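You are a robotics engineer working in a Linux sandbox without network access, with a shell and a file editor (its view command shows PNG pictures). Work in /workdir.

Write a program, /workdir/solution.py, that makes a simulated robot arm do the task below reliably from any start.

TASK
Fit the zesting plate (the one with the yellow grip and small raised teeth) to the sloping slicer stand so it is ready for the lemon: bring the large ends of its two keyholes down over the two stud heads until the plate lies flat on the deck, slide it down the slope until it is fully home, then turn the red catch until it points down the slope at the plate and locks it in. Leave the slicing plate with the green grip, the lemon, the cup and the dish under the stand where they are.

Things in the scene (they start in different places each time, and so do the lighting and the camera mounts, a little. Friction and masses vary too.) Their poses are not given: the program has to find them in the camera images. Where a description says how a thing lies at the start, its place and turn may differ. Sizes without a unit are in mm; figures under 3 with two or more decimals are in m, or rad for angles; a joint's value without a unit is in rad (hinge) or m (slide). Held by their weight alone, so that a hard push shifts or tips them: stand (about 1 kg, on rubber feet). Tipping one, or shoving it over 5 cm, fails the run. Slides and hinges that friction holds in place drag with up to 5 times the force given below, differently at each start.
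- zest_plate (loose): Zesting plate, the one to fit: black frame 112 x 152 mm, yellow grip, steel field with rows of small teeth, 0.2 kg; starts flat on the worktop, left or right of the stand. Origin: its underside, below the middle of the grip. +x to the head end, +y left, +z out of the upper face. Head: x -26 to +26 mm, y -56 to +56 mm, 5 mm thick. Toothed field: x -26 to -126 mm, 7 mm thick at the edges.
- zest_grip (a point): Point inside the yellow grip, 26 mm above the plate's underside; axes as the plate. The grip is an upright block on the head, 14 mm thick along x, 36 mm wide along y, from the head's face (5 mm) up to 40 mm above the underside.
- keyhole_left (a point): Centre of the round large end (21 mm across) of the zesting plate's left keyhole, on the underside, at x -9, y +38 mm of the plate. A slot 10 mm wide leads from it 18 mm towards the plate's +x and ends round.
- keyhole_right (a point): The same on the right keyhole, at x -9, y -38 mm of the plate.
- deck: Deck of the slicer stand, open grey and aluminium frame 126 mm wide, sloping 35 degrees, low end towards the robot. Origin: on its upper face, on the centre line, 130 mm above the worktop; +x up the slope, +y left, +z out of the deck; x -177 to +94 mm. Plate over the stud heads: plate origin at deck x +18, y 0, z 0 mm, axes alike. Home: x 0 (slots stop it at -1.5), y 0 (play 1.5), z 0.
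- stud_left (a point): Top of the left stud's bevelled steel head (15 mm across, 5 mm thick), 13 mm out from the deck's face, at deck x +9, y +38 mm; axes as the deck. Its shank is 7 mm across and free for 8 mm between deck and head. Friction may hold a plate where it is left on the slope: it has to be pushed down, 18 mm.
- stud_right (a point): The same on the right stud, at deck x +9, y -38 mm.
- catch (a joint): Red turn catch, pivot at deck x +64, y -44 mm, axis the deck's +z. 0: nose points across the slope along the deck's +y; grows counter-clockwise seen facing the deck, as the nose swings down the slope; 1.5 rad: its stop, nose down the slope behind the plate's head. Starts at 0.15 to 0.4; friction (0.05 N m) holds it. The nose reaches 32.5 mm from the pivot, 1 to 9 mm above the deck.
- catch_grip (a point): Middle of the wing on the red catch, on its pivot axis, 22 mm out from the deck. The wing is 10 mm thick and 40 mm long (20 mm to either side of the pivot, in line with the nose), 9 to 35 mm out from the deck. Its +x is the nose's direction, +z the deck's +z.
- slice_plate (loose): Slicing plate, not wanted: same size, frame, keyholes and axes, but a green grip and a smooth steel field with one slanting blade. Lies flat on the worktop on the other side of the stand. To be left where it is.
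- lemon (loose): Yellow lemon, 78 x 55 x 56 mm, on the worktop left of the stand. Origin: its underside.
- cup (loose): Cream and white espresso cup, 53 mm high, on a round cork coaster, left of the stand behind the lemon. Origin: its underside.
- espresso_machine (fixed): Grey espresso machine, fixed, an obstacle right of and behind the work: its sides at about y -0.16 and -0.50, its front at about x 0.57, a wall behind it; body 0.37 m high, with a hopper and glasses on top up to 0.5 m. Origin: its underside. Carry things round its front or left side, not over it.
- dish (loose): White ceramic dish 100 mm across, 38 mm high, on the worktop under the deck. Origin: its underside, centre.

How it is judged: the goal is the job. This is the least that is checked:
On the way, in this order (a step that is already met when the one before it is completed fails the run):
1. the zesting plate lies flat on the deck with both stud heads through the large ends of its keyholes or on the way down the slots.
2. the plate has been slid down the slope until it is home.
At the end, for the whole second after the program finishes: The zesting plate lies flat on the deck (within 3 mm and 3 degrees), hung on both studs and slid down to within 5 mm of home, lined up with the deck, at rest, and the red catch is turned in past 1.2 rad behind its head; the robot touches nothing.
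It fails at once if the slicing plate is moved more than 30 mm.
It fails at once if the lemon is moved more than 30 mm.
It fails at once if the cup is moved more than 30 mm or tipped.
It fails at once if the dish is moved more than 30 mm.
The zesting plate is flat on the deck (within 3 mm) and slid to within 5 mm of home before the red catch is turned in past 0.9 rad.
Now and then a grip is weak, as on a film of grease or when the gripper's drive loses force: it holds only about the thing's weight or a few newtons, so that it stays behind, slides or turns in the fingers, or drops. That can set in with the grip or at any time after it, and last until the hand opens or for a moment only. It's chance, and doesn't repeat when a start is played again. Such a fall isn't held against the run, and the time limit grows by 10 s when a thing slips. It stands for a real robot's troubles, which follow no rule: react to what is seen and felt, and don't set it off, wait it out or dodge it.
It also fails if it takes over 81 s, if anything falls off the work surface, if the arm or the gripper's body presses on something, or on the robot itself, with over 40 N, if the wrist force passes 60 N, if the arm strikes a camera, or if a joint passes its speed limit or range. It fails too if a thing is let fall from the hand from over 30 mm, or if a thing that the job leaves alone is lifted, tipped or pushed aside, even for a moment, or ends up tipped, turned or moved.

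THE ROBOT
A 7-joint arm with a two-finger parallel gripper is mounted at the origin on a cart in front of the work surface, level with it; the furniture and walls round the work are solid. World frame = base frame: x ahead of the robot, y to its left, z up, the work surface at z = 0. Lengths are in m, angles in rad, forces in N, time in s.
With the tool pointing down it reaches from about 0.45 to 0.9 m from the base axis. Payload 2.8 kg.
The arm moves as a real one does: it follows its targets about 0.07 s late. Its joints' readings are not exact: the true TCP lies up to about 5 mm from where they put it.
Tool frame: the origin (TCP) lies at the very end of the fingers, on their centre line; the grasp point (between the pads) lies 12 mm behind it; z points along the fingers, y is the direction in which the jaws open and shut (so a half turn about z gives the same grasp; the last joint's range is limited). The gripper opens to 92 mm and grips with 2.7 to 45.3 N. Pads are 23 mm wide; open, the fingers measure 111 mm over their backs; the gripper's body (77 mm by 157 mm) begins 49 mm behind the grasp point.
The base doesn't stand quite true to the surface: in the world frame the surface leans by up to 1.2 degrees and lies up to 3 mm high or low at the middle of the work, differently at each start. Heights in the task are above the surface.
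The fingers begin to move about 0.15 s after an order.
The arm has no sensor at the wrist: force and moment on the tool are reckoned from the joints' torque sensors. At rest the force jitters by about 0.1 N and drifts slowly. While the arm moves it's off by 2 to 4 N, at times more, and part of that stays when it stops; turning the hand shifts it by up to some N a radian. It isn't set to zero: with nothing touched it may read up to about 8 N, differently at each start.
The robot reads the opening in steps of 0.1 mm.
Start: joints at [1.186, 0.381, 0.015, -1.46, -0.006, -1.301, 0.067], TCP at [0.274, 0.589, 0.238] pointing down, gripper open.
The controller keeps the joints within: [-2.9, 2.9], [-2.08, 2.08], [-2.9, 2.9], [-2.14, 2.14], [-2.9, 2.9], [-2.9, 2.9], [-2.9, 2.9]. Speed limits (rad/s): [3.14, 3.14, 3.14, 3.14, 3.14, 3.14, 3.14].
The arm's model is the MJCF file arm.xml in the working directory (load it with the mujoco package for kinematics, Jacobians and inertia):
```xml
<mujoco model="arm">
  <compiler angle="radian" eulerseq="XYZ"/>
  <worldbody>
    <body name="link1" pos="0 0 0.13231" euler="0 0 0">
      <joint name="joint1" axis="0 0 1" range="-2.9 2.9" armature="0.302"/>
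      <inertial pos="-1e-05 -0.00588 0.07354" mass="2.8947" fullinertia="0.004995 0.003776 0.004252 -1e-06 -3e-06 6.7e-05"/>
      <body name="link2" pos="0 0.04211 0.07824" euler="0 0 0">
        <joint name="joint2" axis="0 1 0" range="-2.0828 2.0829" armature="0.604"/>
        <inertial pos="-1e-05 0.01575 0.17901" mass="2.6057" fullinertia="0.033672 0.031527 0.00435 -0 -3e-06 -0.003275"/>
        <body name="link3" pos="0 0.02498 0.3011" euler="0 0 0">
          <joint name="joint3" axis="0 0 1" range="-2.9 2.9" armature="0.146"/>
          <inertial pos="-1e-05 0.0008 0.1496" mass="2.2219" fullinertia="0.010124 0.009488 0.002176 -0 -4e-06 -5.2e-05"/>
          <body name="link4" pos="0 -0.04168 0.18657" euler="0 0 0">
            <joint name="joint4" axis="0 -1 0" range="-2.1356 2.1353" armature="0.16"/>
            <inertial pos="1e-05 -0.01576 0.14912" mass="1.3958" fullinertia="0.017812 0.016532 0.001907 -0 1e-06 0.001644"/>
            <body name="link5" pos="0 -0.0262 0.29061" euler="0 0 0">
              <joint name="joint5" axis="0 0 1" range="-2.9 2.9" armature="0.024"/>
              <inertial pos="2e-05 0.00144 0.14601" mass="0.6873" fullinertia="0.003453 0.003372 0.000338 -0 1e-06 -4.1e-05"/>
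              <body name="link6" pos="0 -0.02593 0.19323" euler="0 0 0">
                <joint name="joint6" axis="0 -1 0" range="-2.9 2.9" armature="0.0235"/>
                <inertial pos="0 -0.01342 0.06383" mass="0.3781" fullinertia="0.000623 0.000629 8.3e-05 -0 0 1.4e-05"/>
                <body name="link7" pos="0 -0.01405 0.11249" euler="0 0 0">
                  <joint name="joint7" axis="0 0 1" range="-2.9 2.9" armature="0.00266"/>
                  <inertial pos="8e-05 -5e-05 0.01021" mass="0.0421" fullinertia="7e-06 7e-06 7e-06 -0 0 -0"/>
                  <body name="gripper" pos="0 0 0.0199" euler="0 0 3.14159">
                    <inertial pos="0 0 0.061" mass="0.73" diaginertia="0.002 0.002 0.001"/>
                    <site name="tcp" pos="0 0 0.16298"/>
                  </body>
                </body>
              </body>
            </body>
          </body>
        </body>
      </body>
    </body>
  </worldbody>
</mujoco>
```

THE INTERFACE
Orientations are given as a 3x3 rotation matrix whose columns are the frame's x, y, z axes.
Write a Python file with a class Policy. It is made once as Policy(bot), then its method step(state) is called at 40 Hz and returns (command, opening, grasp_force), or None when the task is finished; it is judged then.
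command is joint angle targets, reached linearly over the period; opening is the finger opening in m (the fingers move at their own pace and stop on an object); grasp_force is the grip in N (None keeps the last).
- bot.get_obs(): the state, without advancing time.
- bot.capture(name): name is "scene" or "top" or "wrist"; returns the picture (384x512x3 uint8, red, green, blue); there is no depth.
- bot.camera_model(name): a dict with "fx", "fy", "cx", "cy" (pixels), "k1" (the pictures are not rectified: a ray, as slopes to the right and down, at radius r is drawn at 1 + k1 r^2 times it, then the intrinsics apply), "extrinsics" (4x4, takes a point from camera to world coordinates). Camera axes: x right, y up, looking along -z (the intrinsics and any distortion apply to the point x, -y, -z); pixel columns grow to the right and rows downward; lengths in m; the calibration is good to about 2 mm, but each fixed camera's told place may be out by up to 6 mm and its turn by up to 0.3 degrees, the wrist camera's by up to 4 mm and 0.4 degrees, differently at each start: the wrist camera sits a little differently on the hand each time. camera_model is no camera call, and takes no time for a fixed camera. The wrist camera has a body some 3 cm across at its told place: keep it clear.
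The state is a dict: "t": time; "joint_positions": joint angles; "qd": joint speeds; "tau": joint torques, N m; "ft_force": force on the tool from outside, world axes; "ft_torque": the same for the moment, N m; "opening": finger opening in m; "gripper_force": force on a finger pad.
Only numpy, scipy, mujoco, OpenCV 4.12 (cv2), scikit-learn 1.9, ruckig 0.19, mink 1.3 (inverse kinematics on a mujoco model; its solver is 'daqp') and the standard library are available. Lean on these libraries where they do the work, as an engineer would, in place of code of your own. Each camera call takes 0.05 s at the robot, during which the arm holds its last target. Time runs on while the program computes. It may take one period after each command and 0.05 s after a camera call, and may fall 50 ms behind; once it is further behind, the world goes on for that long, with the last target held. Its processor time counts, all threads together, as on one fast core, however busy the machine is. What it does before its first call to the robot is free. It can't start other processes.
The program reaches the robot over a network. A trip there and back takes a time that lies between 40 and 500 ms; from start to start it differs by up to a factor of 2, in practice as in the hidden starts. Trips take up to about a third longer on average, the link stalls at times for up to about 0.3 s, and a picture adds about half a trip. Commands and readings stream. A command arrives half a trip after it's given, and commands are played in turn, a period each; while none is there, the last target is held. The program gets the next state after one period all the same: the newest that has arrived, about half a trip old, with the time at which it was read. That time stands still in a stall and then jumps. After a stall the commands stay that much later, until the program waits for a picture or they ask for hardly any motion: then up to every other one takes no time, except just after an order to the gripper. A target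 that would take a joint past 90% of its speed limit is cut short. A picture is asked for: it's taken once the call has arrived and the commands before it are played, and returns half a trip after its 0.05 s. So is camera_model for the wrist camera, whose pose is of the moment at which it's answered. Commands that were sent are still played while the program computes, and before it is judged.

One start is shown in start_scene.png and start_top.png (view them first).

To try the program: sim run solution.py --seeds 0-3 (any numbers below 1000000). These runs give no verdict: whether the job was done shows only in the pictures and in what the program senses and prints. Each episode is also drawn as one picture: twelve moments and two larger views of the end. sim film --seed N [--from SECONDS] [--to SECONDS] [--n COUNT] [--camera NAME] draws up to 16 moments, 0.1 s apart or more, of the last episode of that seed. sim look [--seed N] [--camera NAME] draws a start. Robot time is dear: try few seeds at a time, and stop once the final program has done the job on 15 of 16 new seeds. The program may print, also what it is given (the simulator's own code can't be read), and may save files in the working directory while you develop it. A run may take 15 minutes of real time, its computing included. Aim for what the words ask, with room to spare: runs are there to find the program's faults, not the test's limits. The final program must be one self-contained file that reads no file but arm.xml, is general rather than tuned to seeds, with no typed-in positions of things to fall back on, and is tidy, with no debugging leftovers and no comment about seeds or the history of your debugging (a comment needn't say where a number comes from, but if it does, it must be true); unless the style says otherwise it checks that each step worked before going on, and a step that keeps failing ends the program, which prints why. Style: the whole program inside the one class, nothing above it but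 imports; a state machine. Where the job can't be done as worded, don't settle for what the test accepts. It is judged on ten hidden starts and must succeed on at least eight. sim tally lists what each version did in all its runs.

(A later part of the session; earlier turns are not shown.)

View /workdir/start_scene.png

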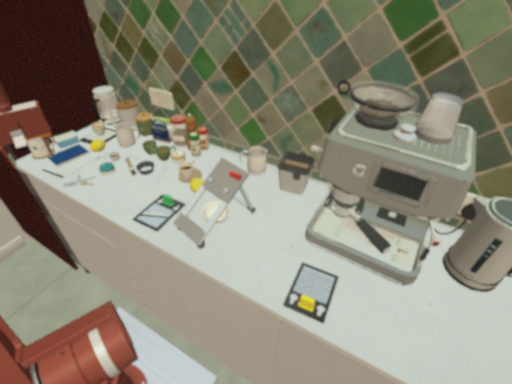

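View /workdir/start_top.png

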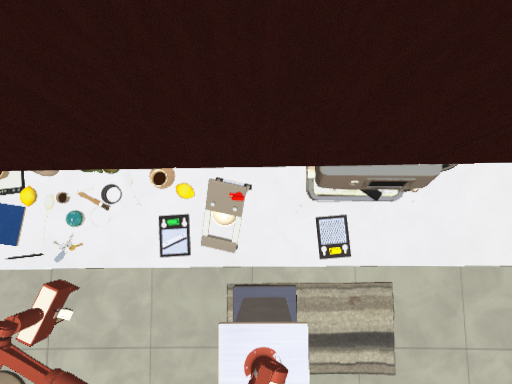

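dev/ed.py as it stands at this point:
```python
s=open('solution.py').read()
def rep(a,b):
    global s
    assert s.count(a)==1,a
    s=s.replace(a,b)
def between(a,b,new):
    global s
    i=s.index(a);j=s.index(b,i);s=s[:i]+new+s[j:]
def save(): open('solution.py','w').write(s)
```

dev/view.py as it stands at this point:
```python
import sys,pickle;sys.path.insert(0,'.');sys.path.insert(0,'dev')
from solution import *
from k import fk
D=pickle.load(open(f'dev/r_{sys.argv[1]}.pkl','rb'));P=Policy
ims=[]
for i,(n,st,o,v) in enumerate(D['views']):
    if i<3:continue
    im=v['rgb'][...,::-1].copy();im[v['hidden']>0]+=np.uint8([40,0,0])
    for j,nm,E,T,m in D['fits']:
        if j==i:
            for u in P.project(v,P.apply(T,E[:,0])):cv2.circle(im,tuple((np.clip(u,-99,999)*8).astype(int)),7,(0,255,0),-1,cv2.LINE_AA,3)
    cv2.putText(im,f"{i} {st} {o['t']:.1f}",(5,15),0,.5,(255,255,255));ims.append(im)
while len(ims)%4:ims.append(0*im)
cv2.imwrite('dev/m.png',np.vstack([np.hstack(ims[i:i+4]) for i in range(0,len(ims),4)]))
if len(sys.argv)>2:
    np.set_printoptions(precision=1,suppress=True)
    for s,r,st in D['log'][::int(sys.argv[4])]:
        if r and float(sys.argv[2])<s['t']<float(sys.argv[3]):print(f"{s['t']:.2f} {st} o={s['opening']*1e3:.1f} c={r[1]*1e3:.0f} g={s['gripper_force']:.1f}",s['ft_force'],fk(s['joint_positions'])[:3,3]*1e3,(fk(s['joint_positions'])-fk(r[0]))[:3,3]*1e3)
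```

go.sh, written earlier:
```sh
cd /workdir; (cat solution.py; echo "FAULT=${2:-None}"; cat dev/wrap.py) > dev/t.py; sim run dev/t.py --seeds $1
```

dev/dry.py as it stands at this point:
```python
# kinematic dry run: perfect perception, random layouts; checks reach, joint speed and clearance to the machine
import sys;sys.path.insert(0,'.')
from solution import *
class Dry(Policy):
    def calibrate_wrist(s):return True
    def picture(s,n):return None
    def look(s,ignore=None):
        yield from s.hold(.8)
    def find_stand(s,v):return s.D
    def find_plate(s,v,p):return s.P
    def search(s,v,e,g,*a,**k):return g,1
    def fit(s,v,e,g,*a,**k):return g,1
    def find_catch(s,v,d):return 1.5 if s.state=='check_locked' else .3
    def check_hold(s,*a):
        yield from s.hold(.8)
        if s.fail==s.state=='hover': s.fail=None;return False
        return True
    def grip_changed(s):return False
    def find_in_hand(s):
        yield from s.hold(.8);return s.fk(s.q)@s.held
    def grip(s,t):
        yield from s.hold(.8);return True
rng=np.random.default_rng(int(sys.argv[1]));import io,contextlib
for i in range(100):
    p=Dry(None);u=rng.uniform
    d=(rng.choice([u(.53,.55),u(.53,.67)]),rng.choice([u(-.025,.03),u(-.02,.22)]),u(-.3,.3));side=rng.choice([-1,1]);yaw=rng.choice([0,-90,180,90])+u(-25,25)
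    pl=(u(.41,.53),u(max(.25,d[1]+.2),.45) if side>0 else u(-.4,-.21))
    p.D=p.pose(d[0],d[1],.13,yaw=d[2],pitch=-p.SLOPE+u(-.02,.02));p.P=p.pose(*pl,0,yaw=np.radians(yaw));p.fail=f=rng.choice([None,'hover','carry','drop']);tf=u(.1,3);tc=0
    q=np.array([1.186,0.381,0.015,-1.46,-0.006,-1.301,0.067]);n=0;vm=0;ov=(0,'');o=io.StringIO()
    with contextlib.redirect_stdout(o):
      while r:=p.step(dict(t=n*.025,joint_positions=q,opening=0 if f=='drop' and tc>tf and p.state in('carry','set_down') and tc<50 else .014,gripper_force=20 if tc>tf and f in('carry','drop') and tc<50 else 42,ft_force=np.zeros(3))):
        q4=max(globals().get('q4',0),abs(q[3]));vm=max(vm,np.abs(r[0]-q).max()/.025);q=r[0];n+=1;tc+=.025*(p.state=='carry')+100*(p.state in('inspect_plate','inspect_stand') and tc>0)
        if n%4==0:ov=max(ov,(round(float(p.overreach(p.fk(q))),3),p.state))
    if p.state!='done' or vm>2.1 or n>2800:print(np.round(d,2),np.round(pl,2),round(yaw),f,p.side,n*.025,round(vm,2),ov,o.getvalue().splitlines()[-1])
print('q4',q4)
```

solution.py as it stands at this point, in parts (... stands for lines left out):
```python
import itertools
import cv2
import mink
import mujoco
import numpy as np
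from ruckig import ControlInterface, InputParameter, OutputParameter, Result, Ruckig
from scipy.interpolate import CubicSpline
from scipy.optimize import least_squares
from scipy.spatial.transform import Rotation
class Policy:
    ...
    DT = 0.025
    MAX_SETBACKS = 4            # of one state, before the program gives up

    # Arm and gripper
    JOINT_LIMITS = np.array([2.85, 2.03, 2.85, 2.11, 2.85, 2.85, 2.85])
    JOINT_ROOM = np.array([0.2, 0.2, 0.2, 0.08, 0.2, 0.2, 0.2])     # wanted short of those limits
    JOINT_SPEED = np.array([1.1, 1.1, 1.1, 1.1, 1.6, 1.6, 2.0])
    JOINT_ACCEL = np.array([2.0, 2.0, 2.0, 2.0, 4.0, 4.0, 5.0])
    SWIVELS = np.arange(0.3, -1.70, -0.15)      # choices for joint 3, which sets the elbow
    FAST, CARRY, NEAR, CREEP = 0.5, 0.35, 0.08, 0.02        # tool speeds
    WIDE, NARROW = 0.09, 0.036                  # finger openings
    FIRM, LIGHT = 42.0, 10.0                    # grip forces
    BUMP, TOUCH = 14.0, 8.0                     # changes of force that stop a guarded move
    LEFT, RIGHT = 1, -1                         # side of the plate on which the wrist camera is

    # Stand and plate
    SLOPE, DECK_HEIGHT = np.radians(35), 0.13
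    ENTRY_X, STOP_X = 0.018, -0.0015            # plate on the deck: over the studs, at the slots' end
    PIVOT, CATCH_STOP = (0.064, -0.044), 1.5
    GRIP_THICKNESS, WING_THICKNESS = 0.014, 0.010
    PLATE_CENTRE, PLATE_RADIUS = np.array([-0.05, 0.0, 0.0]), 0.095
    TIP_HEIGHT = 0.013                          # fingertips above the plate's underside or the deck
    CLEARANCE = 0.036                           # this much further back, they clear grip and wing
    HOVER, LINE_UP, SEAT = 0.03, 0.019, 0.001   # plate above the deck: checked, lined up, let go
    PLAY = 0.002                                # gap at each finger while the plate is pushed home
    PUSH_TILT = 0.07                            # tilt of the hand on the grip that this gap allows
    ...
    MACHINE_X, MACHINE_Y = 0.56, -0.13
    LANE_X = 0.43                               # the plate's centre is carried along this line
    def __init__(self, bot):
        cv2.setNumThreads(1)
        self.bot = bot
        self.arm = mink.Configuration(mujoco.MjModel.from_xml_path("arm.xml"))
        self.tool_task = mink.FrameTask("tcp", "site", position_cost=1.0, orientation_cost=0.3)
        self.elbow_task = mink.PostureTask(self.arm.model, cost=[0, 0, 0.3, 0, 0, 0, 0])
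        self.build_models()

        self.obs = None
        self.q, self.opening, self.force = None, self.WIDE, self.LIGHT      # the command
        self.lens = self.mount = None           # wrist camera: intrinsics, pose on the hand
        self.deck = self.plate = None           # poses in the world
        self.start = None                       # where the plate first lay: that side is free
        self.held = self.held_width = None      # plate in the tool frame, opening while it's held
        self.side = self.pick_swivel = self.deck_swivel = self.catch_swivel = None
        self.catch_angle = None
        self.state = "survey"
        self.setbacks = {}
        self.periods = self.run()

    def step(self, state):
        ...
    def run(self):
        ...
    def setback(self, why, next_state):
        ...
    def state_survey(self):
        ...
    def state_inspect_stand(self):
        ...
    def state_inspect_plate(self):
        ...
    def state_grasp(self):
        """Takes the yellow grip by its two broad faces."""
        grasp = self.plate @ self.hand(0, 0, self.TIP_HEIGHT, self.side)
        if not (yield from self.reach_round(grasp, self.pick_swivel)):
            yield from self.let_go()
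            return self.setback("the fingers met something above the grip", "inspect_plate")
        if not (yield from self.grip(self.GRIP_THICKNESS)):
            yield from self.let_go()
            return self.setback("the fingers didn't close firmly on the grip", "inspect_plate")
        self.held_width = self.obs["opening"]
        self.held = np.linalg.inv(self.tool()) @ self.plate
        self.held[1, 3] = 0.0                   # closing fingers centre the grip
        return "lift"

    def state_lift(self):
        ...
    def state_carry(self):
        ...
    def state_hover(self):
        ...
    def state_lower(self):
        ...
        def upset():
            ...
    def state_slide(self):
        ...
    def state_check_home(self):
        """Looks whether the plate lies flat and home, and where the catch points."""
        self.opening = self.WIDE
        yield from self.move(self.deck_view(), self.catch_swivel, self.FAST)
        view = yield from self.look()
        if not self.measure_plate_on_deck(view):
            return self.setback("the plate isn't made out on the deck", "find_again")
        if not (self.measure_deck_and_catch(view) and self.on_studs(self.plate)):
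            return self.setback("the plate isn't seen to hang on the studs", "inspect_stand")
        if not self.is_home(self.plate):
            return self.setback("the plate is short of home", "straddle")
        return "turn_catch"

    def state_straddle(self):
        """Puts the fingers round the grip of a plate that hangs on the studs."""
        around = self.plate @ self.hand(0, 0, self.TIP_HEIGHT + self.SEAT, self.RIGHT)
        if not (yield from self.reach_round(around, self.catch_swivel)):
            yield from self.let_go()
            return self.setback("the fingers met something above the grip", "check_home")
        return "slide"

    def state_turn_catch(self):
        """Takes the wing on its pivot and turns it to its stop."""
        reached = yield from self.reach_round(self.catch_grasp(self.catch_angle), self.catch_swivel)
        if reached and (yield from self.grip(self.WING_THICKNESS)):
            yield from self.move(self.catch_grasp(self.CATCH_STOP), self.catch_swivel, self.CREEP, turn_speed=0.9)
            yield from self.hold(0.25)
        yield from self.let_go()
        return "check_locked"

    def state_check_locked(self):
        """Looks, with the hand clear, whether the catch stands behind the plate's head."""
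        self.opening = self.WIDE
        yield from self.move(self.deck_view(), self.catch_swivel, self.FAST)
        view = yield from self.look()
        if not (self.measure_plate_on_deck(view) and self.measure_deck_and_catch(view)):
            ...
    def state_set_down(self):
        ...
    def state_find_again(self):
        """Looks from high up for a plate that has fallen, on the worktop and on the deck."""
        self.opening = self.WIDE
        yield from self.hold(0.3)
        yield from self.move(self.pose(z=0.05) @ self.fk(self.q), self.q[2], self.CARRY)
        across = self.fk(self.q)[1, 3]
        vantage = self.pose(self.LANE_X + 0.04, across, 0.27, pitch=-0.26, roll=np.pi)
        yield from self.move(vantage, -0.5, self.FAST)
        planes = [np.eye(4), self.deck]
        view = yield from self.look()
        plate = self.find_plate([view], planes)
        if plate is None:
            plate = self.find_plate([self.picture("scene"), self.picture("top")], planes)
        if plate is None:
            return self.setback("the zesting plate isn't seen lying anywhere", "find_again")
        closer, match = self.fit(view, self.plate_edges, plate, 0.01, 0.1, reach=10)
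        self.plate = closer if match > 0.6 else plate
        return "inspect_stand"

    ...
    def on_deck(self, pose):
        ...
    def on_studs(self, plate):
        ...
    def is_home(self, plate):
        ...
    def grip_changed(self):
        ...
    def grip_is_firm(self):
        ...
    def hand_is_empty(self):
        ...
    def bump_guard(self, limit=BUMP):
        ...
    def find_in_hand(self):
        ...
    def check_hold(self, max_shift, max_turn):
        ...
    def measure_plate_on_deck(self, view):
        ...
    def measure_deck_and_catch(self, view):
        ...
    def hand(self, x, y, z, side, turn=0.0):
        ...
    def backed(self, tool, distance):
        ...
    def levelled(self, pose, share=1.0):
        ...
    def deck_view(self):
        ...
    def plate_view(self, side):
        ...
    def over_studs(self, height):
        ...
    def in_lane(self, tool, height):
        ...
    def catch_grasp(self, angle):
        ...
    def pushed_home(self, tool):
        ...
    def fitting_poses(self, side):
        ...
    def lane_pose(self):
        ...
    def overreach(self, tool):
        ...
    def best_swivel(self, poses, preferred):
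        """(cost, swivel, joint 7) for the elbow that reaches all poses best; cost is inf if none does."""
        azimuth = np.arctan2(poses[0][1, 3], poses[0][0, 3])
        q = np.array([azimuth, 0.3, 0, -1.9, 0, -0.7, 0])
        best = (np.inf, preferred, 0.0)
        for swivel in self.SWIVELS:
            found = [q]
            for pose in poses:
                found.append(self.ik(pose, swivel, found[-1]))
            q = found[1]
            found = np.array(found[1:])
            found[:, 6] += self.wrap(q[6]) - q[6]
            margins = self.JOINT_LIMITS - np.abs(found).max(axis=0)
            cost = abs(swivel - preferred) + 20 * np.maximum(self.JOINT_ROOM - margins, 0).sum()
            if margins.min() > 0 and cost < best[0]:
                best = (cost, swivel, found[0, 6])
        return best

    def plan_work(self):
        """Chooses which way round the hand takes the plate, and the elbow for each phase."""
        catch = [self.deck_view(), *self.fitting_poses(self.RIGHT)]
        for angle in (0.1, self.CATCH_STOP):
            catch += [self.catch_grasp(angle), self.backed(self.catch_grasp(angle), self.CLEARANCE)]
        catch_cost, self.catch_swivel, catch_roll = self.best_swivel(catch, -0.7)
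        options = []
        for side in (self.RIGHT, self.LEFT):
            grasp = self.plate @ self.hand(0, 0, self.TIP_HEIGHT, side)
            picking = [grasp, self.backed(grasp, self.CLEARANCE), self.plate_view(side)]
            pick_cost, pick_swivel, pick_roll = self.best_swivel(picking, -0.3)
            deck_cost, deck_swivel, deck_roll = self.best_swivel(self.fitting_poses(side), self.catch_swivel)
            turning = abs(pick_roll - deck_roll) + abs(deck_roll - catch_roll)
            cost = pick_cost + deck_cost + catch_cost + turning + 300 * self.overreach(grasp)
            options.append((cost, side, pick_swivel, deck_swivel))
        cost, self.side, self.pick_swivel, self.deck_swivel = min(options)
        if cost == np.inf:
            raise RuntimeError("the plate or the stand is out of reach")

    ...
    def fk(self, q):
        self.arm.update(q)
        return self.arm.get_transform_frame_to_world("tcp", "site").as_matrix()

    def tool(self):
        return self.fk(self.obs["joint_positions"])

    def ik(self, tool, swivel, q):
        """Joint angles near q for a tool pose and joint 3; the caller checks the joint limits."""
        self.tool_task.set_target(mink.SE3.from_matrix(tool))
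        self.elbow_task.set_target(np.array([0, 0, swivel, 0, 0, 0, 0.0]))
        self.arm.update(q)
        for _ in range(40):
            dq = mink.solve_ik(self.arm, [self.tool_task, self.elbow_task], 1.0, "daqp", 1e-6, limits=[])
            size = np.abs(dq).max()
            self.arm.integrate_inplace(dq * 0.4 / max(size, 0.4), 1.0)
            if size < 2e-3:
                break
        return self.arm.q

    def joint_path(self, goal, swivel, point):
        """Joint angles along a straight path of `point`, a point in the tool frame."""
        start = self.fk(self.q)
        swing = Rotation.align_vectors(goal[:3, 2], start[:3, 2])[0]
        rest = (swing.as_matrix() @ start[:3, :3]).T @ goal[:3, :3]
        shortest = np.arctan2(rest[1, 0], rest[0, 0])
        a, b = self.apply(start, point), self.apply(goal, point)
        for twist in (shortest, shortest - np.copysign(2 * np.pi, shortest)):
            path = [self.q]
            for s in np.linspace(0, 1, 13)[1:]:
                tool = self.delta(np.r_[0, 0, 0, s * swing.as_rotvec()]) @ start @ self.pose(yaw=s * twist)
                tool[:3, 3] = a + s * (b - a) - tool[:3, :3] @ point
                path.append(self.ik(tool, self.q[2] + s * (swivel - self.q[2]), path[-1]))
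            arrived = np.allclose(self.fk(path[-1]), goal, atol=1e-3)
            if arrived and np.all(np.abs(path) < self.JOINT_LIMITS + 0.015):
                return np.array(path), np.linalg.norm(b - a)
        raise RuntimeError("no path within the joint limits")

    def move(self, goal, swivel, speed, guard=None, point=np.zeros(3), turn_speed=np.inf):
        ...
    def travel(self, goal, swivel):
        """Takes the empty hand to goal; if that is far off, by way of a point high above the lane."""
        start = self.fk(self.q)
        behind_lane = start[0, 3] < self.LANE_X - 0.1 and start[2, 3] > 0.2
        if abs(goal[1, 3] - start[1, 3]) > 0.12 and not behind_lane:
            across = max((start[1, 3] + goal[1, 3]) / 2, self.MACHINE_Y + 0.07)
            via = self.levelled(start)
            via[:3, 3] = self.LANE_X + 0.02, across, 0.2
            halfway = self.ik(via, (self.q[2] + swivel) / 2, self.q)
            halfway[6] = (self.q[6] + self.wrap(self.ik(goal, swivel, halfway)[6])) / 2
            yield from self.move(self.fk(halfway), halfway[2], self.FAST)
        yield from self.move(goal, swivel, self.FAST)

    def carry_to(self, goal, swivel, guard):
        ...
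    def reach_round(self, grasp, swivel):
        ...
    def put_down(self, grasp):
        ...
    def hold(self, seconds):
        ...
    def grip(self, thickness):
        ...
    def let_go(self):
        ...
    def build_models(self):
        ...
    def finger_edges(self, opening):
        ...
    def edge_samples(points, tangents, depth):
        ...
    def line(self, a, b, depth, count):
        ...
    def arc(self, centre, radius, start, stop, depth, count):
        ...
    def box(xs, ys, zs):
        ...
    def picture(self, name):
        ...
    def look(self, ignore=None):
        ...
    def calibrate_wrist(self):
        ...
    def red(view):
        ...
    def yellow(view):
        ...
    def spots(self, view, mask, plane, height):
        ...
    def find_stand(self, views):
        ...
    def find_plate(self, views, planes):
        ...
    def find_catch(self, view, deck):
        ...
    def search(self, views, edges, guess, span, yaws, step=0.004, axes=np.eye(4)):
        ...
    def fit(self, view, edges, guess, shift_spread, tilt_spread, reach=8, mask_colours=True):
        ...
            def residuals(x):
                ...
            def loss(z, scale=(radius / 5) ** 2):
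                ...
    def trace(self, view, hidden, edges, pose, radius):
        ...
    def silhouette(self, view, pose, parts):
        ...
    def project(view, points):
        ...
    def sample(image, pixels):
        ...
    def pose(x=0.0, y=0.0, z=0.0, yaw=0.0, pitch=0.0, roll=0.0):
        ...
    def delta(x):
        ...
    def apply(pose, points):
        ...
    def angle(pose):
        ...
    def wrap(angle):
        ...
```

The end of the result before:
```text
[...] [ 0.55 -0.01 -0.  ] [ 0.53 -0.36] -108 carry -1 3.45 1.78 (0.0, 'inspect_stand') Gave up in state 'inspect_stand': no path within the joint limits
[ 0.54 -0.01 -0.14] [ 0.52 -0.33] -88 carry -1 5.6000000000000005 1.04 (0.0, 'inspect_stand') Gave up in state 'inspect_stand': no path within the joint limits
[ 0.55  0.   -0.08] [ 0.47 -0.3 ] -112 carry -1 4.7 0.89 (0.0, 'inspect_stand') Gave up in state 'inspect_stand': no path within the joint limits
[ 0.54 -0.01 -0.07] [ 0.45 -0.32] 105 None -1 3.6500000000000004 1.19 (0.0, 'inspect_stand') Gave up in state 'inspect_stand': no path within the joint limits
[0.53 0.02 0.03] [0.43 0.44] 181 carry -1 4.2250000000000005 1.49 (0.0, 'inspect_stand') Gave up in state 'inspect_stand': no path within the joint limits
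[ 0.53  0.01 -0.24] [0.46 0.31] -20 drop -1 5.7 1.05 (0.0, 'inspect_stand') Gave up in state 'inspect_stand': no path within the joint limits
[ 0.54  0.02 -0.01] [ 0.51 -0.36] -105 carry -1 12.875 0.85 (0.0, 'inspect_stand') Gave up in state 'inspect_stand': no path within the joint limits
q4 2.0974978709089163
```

```bash
cd /workdir; cp solution.py dev/v1.py; python - <<'E'
import sys,re;sys.path.insert(0,'dev')
from ed import *
import ed
between("    SWIVELS =","    FAST, CARRY",'''    SHOULDER, WRIST = np.array([0, 0, 0.21]), np.array([0, 0, -0.295])      # in the world, in the tool frame
    SWIVELS = np.arange(0.0, 1.3, 0.1)          # choices for the elbow's swing to the left of upright
    USUAL_SWIVEL = 0.3
''')
rep('''mink.PostureTask(self.arm.model, cost=[0, 0, 0.3, 0, 0, 0, 0])''','''mink.FrameTask("link4", "body", position_cost=0.005, orientation_cost=0.0)''')
between("    def ik(self","            size = np.abs(dq)",'''    def elbow_axes(self, tool):
        """Up and left, both square to the line from shoulder to wrist about which the elbow swings."""
        reach = self.apply(tool, self.WRIST) - self.SHOULDER
        left = np.cross([0, 0, 1], reach)
        up = np.cross(reach, left)
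        return up / np.linalg.norm(up), left / np.linalg.norm(left)

    def swivel(self):
        """The elbow's swing in the present command."""
        up, left = self.elbow_axes(self.fk(self.q))
        elbow = self.arm.get_transform_frame_to_world("link4", "body").translation() - self.SHOULDER
        return np.arctan2(elbow @ left, elbow @ up)

    def ik(self, tool, swivel, q):
        """Joint angles near q for a tool pose and the elbow's swing; the caller checks the joint limits."""
        up, left = self.elbow_axes(tool)
        elbow = self.SHOULDER + 0.4 * (np.cos(swivel) * up + np.sin(swivel) * left)
        self.tool_task.set_target(mink.SE3.from_matrix(tool))
        self.arm.update(q)
        for _ in range(40):
            facing = self.arm.get_transform_frame_to_world("link4", "body").rotation()
            self.elbow_task.set_target(mink.SE3.from_rotation_and_translation(facing, elbow))
            dq = mink.solve_ik(self.arm, [self.tool_task, self.elbow_task], 1.0, "daqp", 1e-9, limits=[])
''')
rep("        start = self.fk(self.q)\n        swing =","        start, start_swivel = self.fk(self.q), self.swivel()\n        swing =")
rep("self.q[2] + s * (swivel - self.q[2])","start_swivel + s * (swivel - start_swivel)")
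rep("            halfway = self.ik(via, (self.q[2] + swivel) / 2, self.q)","            via_swivel = (self.swivel() + swivel) / 2\n            halfway = self.ik(via, via_swivel, self.q)")
rep("self.fk(halfway), halfway[2]","self.fk(halfway), via_swivel")
ed.s=ed.s.replace("self.q[2]","self.swivel()")
rep("vantage, -0.5,","vantage, self.USUAL_SWIVEL,")
rep("best_swivel(catch, -0.7)","best_swivel(catch, self.USUAL_SWIVEL)")
rep("best_swivel(picking, -0.3)","best_swivel(picking, self.USUAL_SWIVEL)")
rep("q = np.array([azimuth, 0.3, 0, -1.9, 0, -0.7, 0])","q = np.array([azimuth + 0.4, 0.4, -0.5, -1.9, 0, -0.7, 0])")
rep("        for swivel in self.SWIVELS:","        for swivel in self.SWIVELS:")
rep("np.arange(0.0, 1.3, 0.1)  ","np.arange(0.2, 1.3, 0.1)  ")
save()
E
sed -i 's/^print(.q4.,q4)/print("q4",q4,np.percentile(T,[10,50,90,100]))/; s/^    if p.state!=/    T=globals().get("T",[])+[n*.025]*(f is None)\n    if p.state!=/' dev/dry.py
time (for i in 1 2 3 4; do OMP_NUM_THREADS=1 python dev/dry.py $i > dev/dry$i.txt 2>&1 & done; wait); cat dev/dry?.txt
```

```text
q4 2.097134105597252 [35.515  37.3375 38.6975 40.5   ]
q4 2.0899703899966755 [35.0575 37.525  40.1975 41.15  ]
q4 2.095383588557341 [35.9925 38.0625 39.9175 40.45  ]
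q4 2.1178531846679354 [36.16  37.1   39.855 42.5  ]

real	1m0.401s
user	3m53.277s
sys	0m0.251s
```

```bash
cd /workdir; mv dev/r_* dev/old; sh dev/go.sh 102,220,240,242 2>&1 | tail -40; grep -h abs dev/r_*.txt | cut -c1-150
```

```text
seed 102: ran (39.56 s, 0.61 s of it while the program computed)
  peaks (forces smoothed over 0.04 s; joint_speed as a share of its limit): {'wrist_N': 8.65, 'joint_speed': 0.59}
  printed:
    Locked: plate at x -1.4, y 0.4, z -0.6 mm on the deck, catch at 1.50 rad.
    dev/r_502005 side -1 [0.3 0.7 0.7]
       plate m=1.00 d [-0.01 -0.    0.  ] [ 0.01  0.02 -0.02] rel [18.   -0.01  1.01] [ 0.01  0.02 -0.02]
       plate m=1.00 d [-3.72  0.29 -0.52] [-0.    0.05 -0.05] rel [-1.22  0.29 -0.52] [-0.    0.05 -0.05]
       plate m=1.00 d [-3.81  0.07 -0.18] [ 0.09 -0.01  0.06] rel [-1.19  0.4  -0.72] [0.03 0.05 0.01]
seed 220: stopped at 39.61 s: joint 7 passed its speed limit (39.61 s, 0.51 s of it while the program computed)
  peaks (forces smoothed over 0.04 s; joint_speed as a share of its limit): {'wrist_N': 32.91, 'joint_speed': 1.56}
seed 240: ran (40.8 s, 0.64 s of it while the program computed)
  peaks (forces smoothed over 0.04 s; joint_speed as a share of its limit): {'wrist_N': 8.82, 'joint_speed': 0.45}
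  printed:
    Locked: plate at x -1.2, y -0.2, z -0.6 mm on the deck, catch at 1.50 rad.
    dev/r_469946 side -1 [0.3 0.3 0.3]
       plate m=0.99 d [-0.01  0.01  0.16] [-0.01 -0.04  0.29] rel [17.99  0.01  1.16] [-0.01 -0.04  0.29]
       plate m=1.00 d [-3.73 -0.13 -0.55] [ 0.01  0.01 -0.23] rel [-1.23 -0.13 -0.55] [ 0.01  0.01 -0.23]
       plate m=1.00 d [-4.01  0.12  0.05] [-0.04 -0.09  0.15] rel [-1.22  0.02 -0.67] [-0.   -0.08 -0.08]
seed 242: ran (51.68 s, 0.66 s of it while the program computed)
  peaks (forces smoothed over 0.04 s; joint_speed as a share of its limit): {'wrist_N': 21.24, 'joint_speed': 0.45}
  printed:
    15.9 s, carry: the grip gave way; next: set_down
    Locked: plate at x -1.4, y -0.3, z -0.8 mm on the deck, catch at 1.51 rad.
    dev/r_439685 side -1 [0.6 0.3 0.3]
       plate m=1.00 d [-0.02  0.   -0.02] [0.01 0.15 0.03] rel [17.97 -0.    0.98] [0.01 0.14 0.03]
       plate m=1.00 d [-3.69 -0.29 -0.6 ] [-0.02  0.04  0.02] rel [-1.19 -0.29 -0.6 ] [-0.02  0.04  0.02]
       plate m=1.00 d [-3.72  0.05 -0.22] [ 0.12  0.05 -0.  ] rel [-1.11 -0.19 -1.01] [0.04 0.09 0.02]
seed 102 drawn, picture: /workdir/pics/film_37_102.png
seed 220 drawn, picture: /workdir/pics/film_37_220.png
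seed 240 drawn, picture: /workdir/pics/film_37_240.png
seed 242 drawn, picture: /workdir/pics/film_37_242.png
4 run
   deck m=0.76 d [-2.04  1.89  0.77] [ 0.06 -0.78  1.1 ] abs [609.28  18.13 129.46] [-10.92 -35.78   1.06]
   deck m=0.57 d [ 0.17 -1.45  0.23] [-0.04 -0.   -0.  ] abs [609.03  16.7  129.73] [-10.97 -35.78   1.08]
   plate m=1.00 d [-0.18  2.14 -5.87] [0.29 1.24 1.1 ] abs [ 465.02 -211.76   -5.87] [-111.71    1.24    1.1 ]
   plate m=1.00 d [-1.4  -0.16  0.46] [-1.91  0.03  0.05] abs [ 415.45 -209.16   -6.65] [-111.63    1.27    1.15]
   deck m=0.85 d [-1.03  0.72 -2.33] [-1.72 -0.03 -0.79] abs [597.04  98.4  127.5 ] [ -2.1  -35.01   0.41]
   deck m=0.78 d [ 0.36 -1.61  0.45] [ 0.04 -0.01  0.  ] abs [597.03  96.79 128.06] [ -2.05 -35.01   0.39]
   plate m=1.00 d [ 2.48  0.35 -0.87] [ 0.26 -0.3   0.  ] abs [ 528.85 -205.18   -0.87] [22.26 -0.3   0.  ]
   deck m=0.86 d [-0.96 -0.14 -3.61] [-0.03  0.05  1.07] abs [543.13 -10.13 126.49] [ -6.03 -34.95   1.09]
   deck m=0.80 d [ 0.42 -1.21  0.78] [-0.07 -0.   -0.  ] abs [542.92 -11.33 127.35] [ -6.12 -34.95   1.14]
   plate m=1.00 d [-3.49  2.41 -6.52] [-0.05 -0.35  0.94] abs [ 480.06 -263.31   -6.52] [ 9.95 -0.35  0.94]
```

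```bash
cd /workdir; sim film --seed 220 --from 33 --to 39.6 --n 8; sim film --seed 220 --from 36 --to 39.6 --n 8 --camera wrist;  python dev/view.py 439685 14 22 6 | cut -c1-110
```

View /workdir/pics/film_37_220.png

```text
picture: /workdir/pics/part_1_220.png
picture: /workdir/pics/part_2_220.png
14.03 lift o=13.8 c=0 g=42.0 [-4.8 -1.1 -4.4] [ 463.7 -212.5   24.1] [-0.5 -0.3 -5. ]
14.19 lift o=13.8 c=0 g=42.0 [-4.  -0.3 -4.9] [ 464.2 -211.9   28.4] [ 0.1  0.4 -0.7]
14.36 lift o=13.8 c=0 g=42.0 [-4.8 -0.1 -4.1] [ 464.2 -211.9   29. ] [ 0.   0.3 -0.2]
14.50 lift o=13.8 c=0 g=42.0 [-4.5 -0.3 -4.4] [ 464.2 -211.9   29. ] [ 0.1  0.3 -0.1]
14.65 lift o=13.8 c=0 g=42.0 [-4.8 -0.  -4.3] [ 464.2 -211.9   29.1] [ 0.1  0.3 -0. ]
15.09 carry o=13.8 c=0 g=42.0 [-4.6 -0.  -4.2] [ 464.2 -212.    29.1] [ 1.1  0.2 -1.8]
15.23 carry o=13.8 c=0 g=42.0 [-5.2 -0.8 -4.1] [ 464.2 -212.    29.2] [  7.8   0.2 -13.7]
15.38 carry o=13.8 c=0 g=42.0 [-3.9 -1.2 -5.6] [ 463.2 -212.9   33.1] [ 20.5  -0.7 -34.1]
15.54 carry o=13.8 c=0 g=42.0 [-3.5 -0.5 -5.8] [ 453.1 -214.8   49.3] [ 25.9  -2.6 -45.5]
15.68 carry o=13.8 c=0 g=42.0 [-3.8 -0.3 -5.2] [ 440.6 -214.3   72.2] [ 24.6  -2.1 -42.8]
15.81 carry o=13.9 c=0 g=20.1 [-4.4 -0.2 -3.9] [ 427.3 -213.9   96.6] [ 15.2  -1.7 -25.3]
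15.98 set_down o=13.8 c=0 g=42.0 [-5.   0.9 -5.3] [ 415.  -211.5  118.3] [ 3.   0.7 -3.2]
16.12 set_down o=13.8 c=0 g=42.0 [-4.4 -0.2 -4.4] [ 412.2 -211.7  122.4] [0.1 0.4 7.3]
16.28 set_down o=13.8 c=0 g=42.0 [-5.3  0.3 -3.8] [ 412.1 -213.2  121.7] [-0.5 -1.3 23.5]
16.44 set_down o=13.8 c=0 g=42.0 [-4.  -1.  -3.6] [ 412.5 -212.7  112.7] [-0.5 -1.1 35.4]
16.57 set_down o=13.8 c=0 g=42.0 [-3.5 -0.5 -3.1] [ 413. -212.   96.] [-0.4 -0.6 34.6]
16.72 set_down o=13.8 c=0 g=42.0 [-3.8 -0.7 -3.9] [ 413.1 -211.6   75.9] [-0.4 -0.2 19.8]
16.87 set_down o=13.8 c=0 g=42.0 [-4.   0.3 -3.6] [ 412.8 -212.1   60.6] [-0.7 -0.8  4.8]
17.02 set_down o=13.9 c=0 g=10.0 [-3.4  0.2 -5.1] [ 412.8 -212.7   56. ] [-0.8 -1.4  1.1]
17.18 set_down o=13.9 c=0 g=10.0 [-3.7  0.4 -5.5] [ 413.2 -212.2   55.7] [-0.4 -1.   4.8]
17.32 set_down o=13.9 c=0 g=10.0 [-4.4 -0.6 -3.5] [ 413.7 -211.1   53.6] [-0.1  0.1  9.4]
17.48 set_down o=13.9 c=0 g=10.0 [-3.8  0.3 -3.1] [ 414.  -209.7   49. ] [-0.   1.4 12.3]
17.62 set_down o=13.9 c=0 g=10.0 [-5.5  0.1 -5. ] [ 414.5 -210.4   43.7] [ 0.3  0.6 14.4]
17.75 set_down o=13.9 c=0 g=10.0 [-5.3 -1.3 -3. ] [ 414.4 -210.7   37.3] [ 0.   0.2 15.5]
17.93 set_down o=13.9 c=0 g=10.0 [-2.6  0.1 -5.8] [ 414.1 -211.    28.5] [-0.5 -0.2 13.9]
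18.09 set_down o=13.9 c=0 g=10.0 [-2.  -1.2 -4.3] [ 414.3 -211.4   23.7] [-0.4 -0.6 14. ]
18.23 set_down o=13.9 c=0 g=10.0 [-5.   0.8 -3.4] [ 414.6 -210.6   17. ] [-0.1  0.1  9. ]
18.38 set_down o=13.9 c=36 g=10.0 [-4.7 -0.3  8.8] [ 414.7 -210.4   11.6] [-0.   0.3  3.7]
18.54 set_down o=13.9 c=36 g=10.0 [-6.9  4.5 18.2] [ 414.8 -210.4   11.2] [0.  0.3 3.4]
18.68 set_down o=13.9 c=36 g=10.0 [-7.1  4.2 16.9] [ 414.8 -210.4   11.1] [0.  0.3 3.2]
18.83 set_down o=31.2 c=36 g=0.0 [-5.3 -0.4 -1.9] [ 415.  -211.1    8.4] [ 0.3 -0.4  0.5]
18.99 set_down o=35.9 c=36 g=0.0 [-5.3 -0.5 -1.6] [ 414.6 -210.7    7.8] [-0.1  0.  -2.2]
19.14 set_down o=36.0 c=36 g=0.0 [-5.4 -0.1 -0.9] [ 414.6 -210.6    7.7] [  0.1   0.2 -10.5]
19.28 set_down o=36.0 c=36 g=0.0 [-5.4  1.2 -4.1] [ 413.9 -210.8    9.1] [ -0.2   0.2 -20.8]
19.44 set_down o=36.0 c=36 g=0.0 [-4.9  0.8 -4.9] [ 411.3 -210.7   17. ] [ -2.6   0.4 -22.8]
19.57 set_down o=36.0 c=36 g=0.0 [-4.   0.6 -3.1] [ 412.3 -211.    28.5] [ -1.5   0.2 -15.1]
19.77 inspect_plate o=36.0 c=36 g=0.0 [-4.3 -2.3 -1.9] [ 414.3 -210.3   41.1] [ 0.5  0.8 -2.8]
19.94 inspect_plate o=36.0 c=36 g=0.0 [-4.   0.4 -2.3] [ 413.9 -209.7   43.7] [-0.3  0.4 -1.8]
20.08 inspect_plate o=36.0 c=36 g=0.0 [-3.6  0.3 -3.6] [ 413.7 -210.    44.1] [-2.3 -4.3 -7.7]
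20.23 inspect_plate o=36.0 c=36 g=0.0 [-4.2 -1.2 -2.9] [ 413.4 -211.4   47.5] [ -5.4 -12.5 -14.3]
20.40 inspect_plate o=36.0 c=36 g=0.0 [-4.5  0.3 -2.4] [ 416.4 -206.5   55.4] [ -5.  -14.2 -16.1]
20.54 inspect_plate o=36.0 c=36 g=0.0 [-4.1 -0.6 -3.1] [ 419.3 -198.7   65. ] [ -3.7 -10.1 -12.1]
20.68 inspect_plate o=36.0 c=36 g=0.0 [-3.7 -0.  -3.8] [ 422.5 -190.8   73.5] [-0.8 -3.  -4.6]
20.85 inspect_plate o=36.0 c=36 g=0.0 [-4.4 -2.  -4.5] [ 423.1 -187.6   77.6] [-0.2  0.3 -0.5]
20.98 inspect_plate o=36.0 c=36 g=0.0 [-3.6 -1.  -3.7] [ 423.2 -187.5   78.2] [-0.1  0.4  0. ]
21.14 inspect_plate o=36.0 c=36 g=0.0 [-3.6 -0.7 -4. ] [ 423.2 -187.4   78.1] [-0.1  0.5 -0. ]
21.27 inspect_plate o=36.0 c=36 g=0.0 [-3.8 -0.8 -4. ] [ 423.2 -187.4   78.1] [-0.1  0.5 -0. ]
21.71 grasp o=36.0 c=36 g=0.0 [-3.4  0.3 -3.6] [ 423.5 -187.5   78.2] [0.3 0.6 0.5]
21.88 grasp o=36.0 c=36 g=0.0 [-3.3 -0.1 -3.4] [ 423.5 -187.7   78.1] [1.3 2.9 4.6]
```

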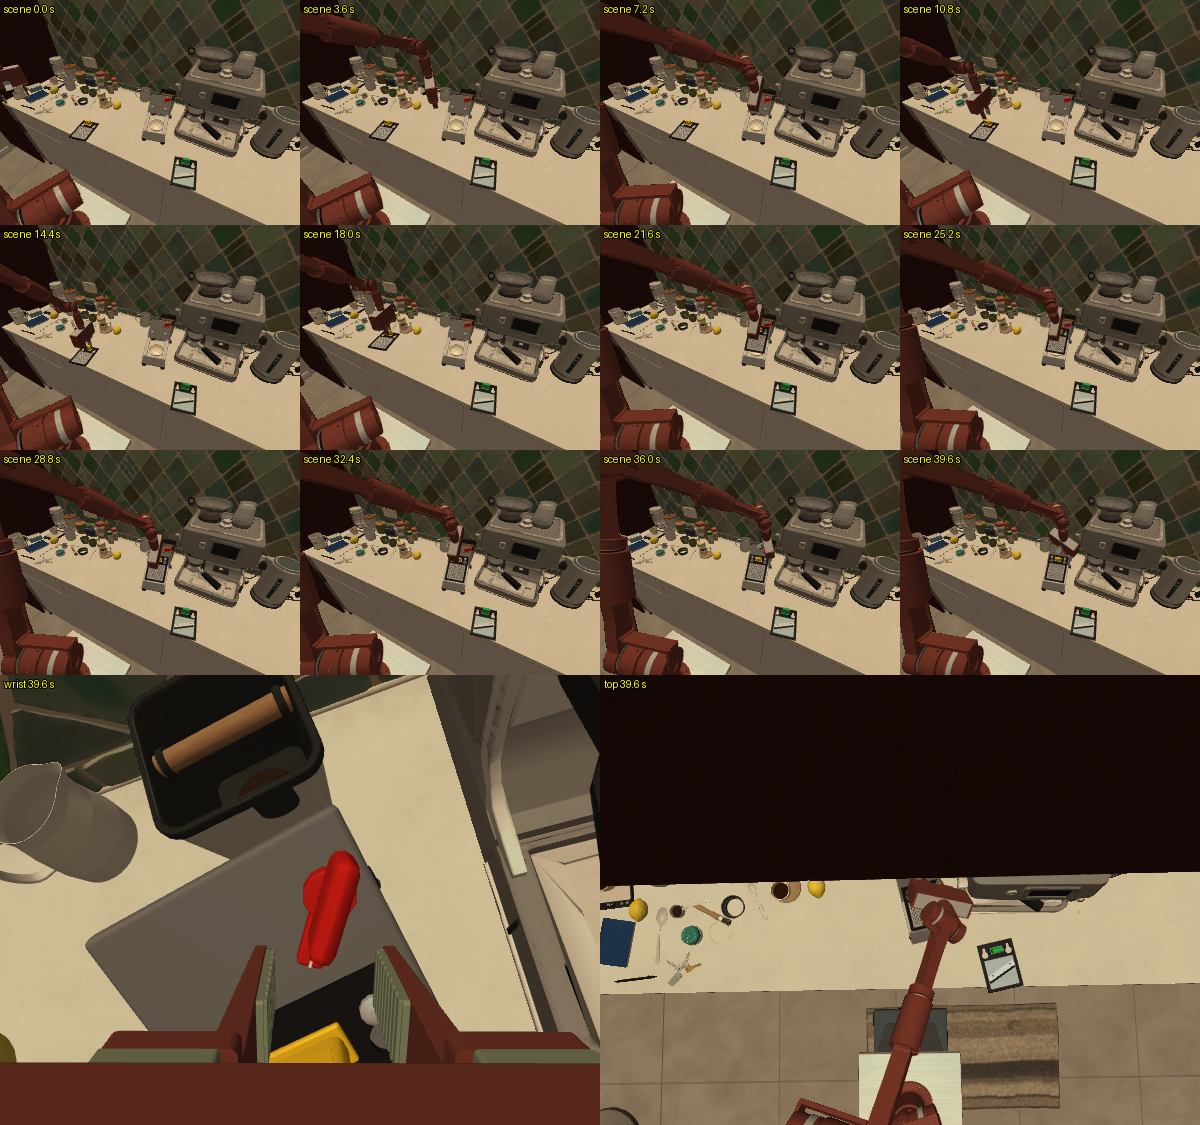

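```bash
cd /workdir; python - <<'E'
import sys;sys.path.insert(0,'dev')
from ed import *
rep('''        yield from self.let_go()
        return "check_locked"
''','''        yield from self.let_go()
        aside = self.fk(self.q)                 # away from the espresso machine before the hand turns back
        aside[:3, 3] -= self.PIVOT[1] * self.deck[:3, 1]
        yield from self.move(aside, self.catch_swivel, self.CARRY)
        return "check_locked"
''')
save()
E
mv dev/r_* dev/old; sh dev/go.sh 220;  grep -h abs dev/r_*.txt | cut -c1-150; python - <<'E'
import sys,pickle,glob;sys.path.insert(0,'.')
from solution import *
np.set_printoptions(precision=1,suppress=True,linewidth=200)
D=pickle.load(open(glob.glob('dev/r_*.pkl')[0],'rb'));p=Policy(None)
B=p.box((-38.5,38.5),(-78.5,78.5),(-61,-130))
for s,r,st in D['log'][::7]:
    if st in('turn_catch','check_locked') and r:
        T=p.fk(s['joint_positions']);b=p.apply(T,B)*1e3;c=p.apply(T,np.array([.0675,-.012,-.143]))*1e3
        print(round(s['t'],1),st,s['ft_force'],b[::2][b[::2,1].argmin()],b[1::2][b[1::2,1].argmin()],c,round(s['opening']*1e3),((s['joint_positions']-r[0])*1e3)[[0,4,6]])
E
```

```text
seed 220: stopped at 40.42 s: joint 7 passed its speed limit (40.42 s, 0.56 s of it while the program computed)
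  peaks (forces smoothed over 0.04 s; joint_speed as a share of its limit): {'wrist_N': 33.54, 'joint_speed': 2.07}
seed 220 drawn, picture: /workdir/pics/film_38_220.png
1 run
grep: dev/r_*.txt: No such file or directory
Traceback (most recent call last):
  File "<stdin>", line 4, in <module>
IndexError: list index out of range
```

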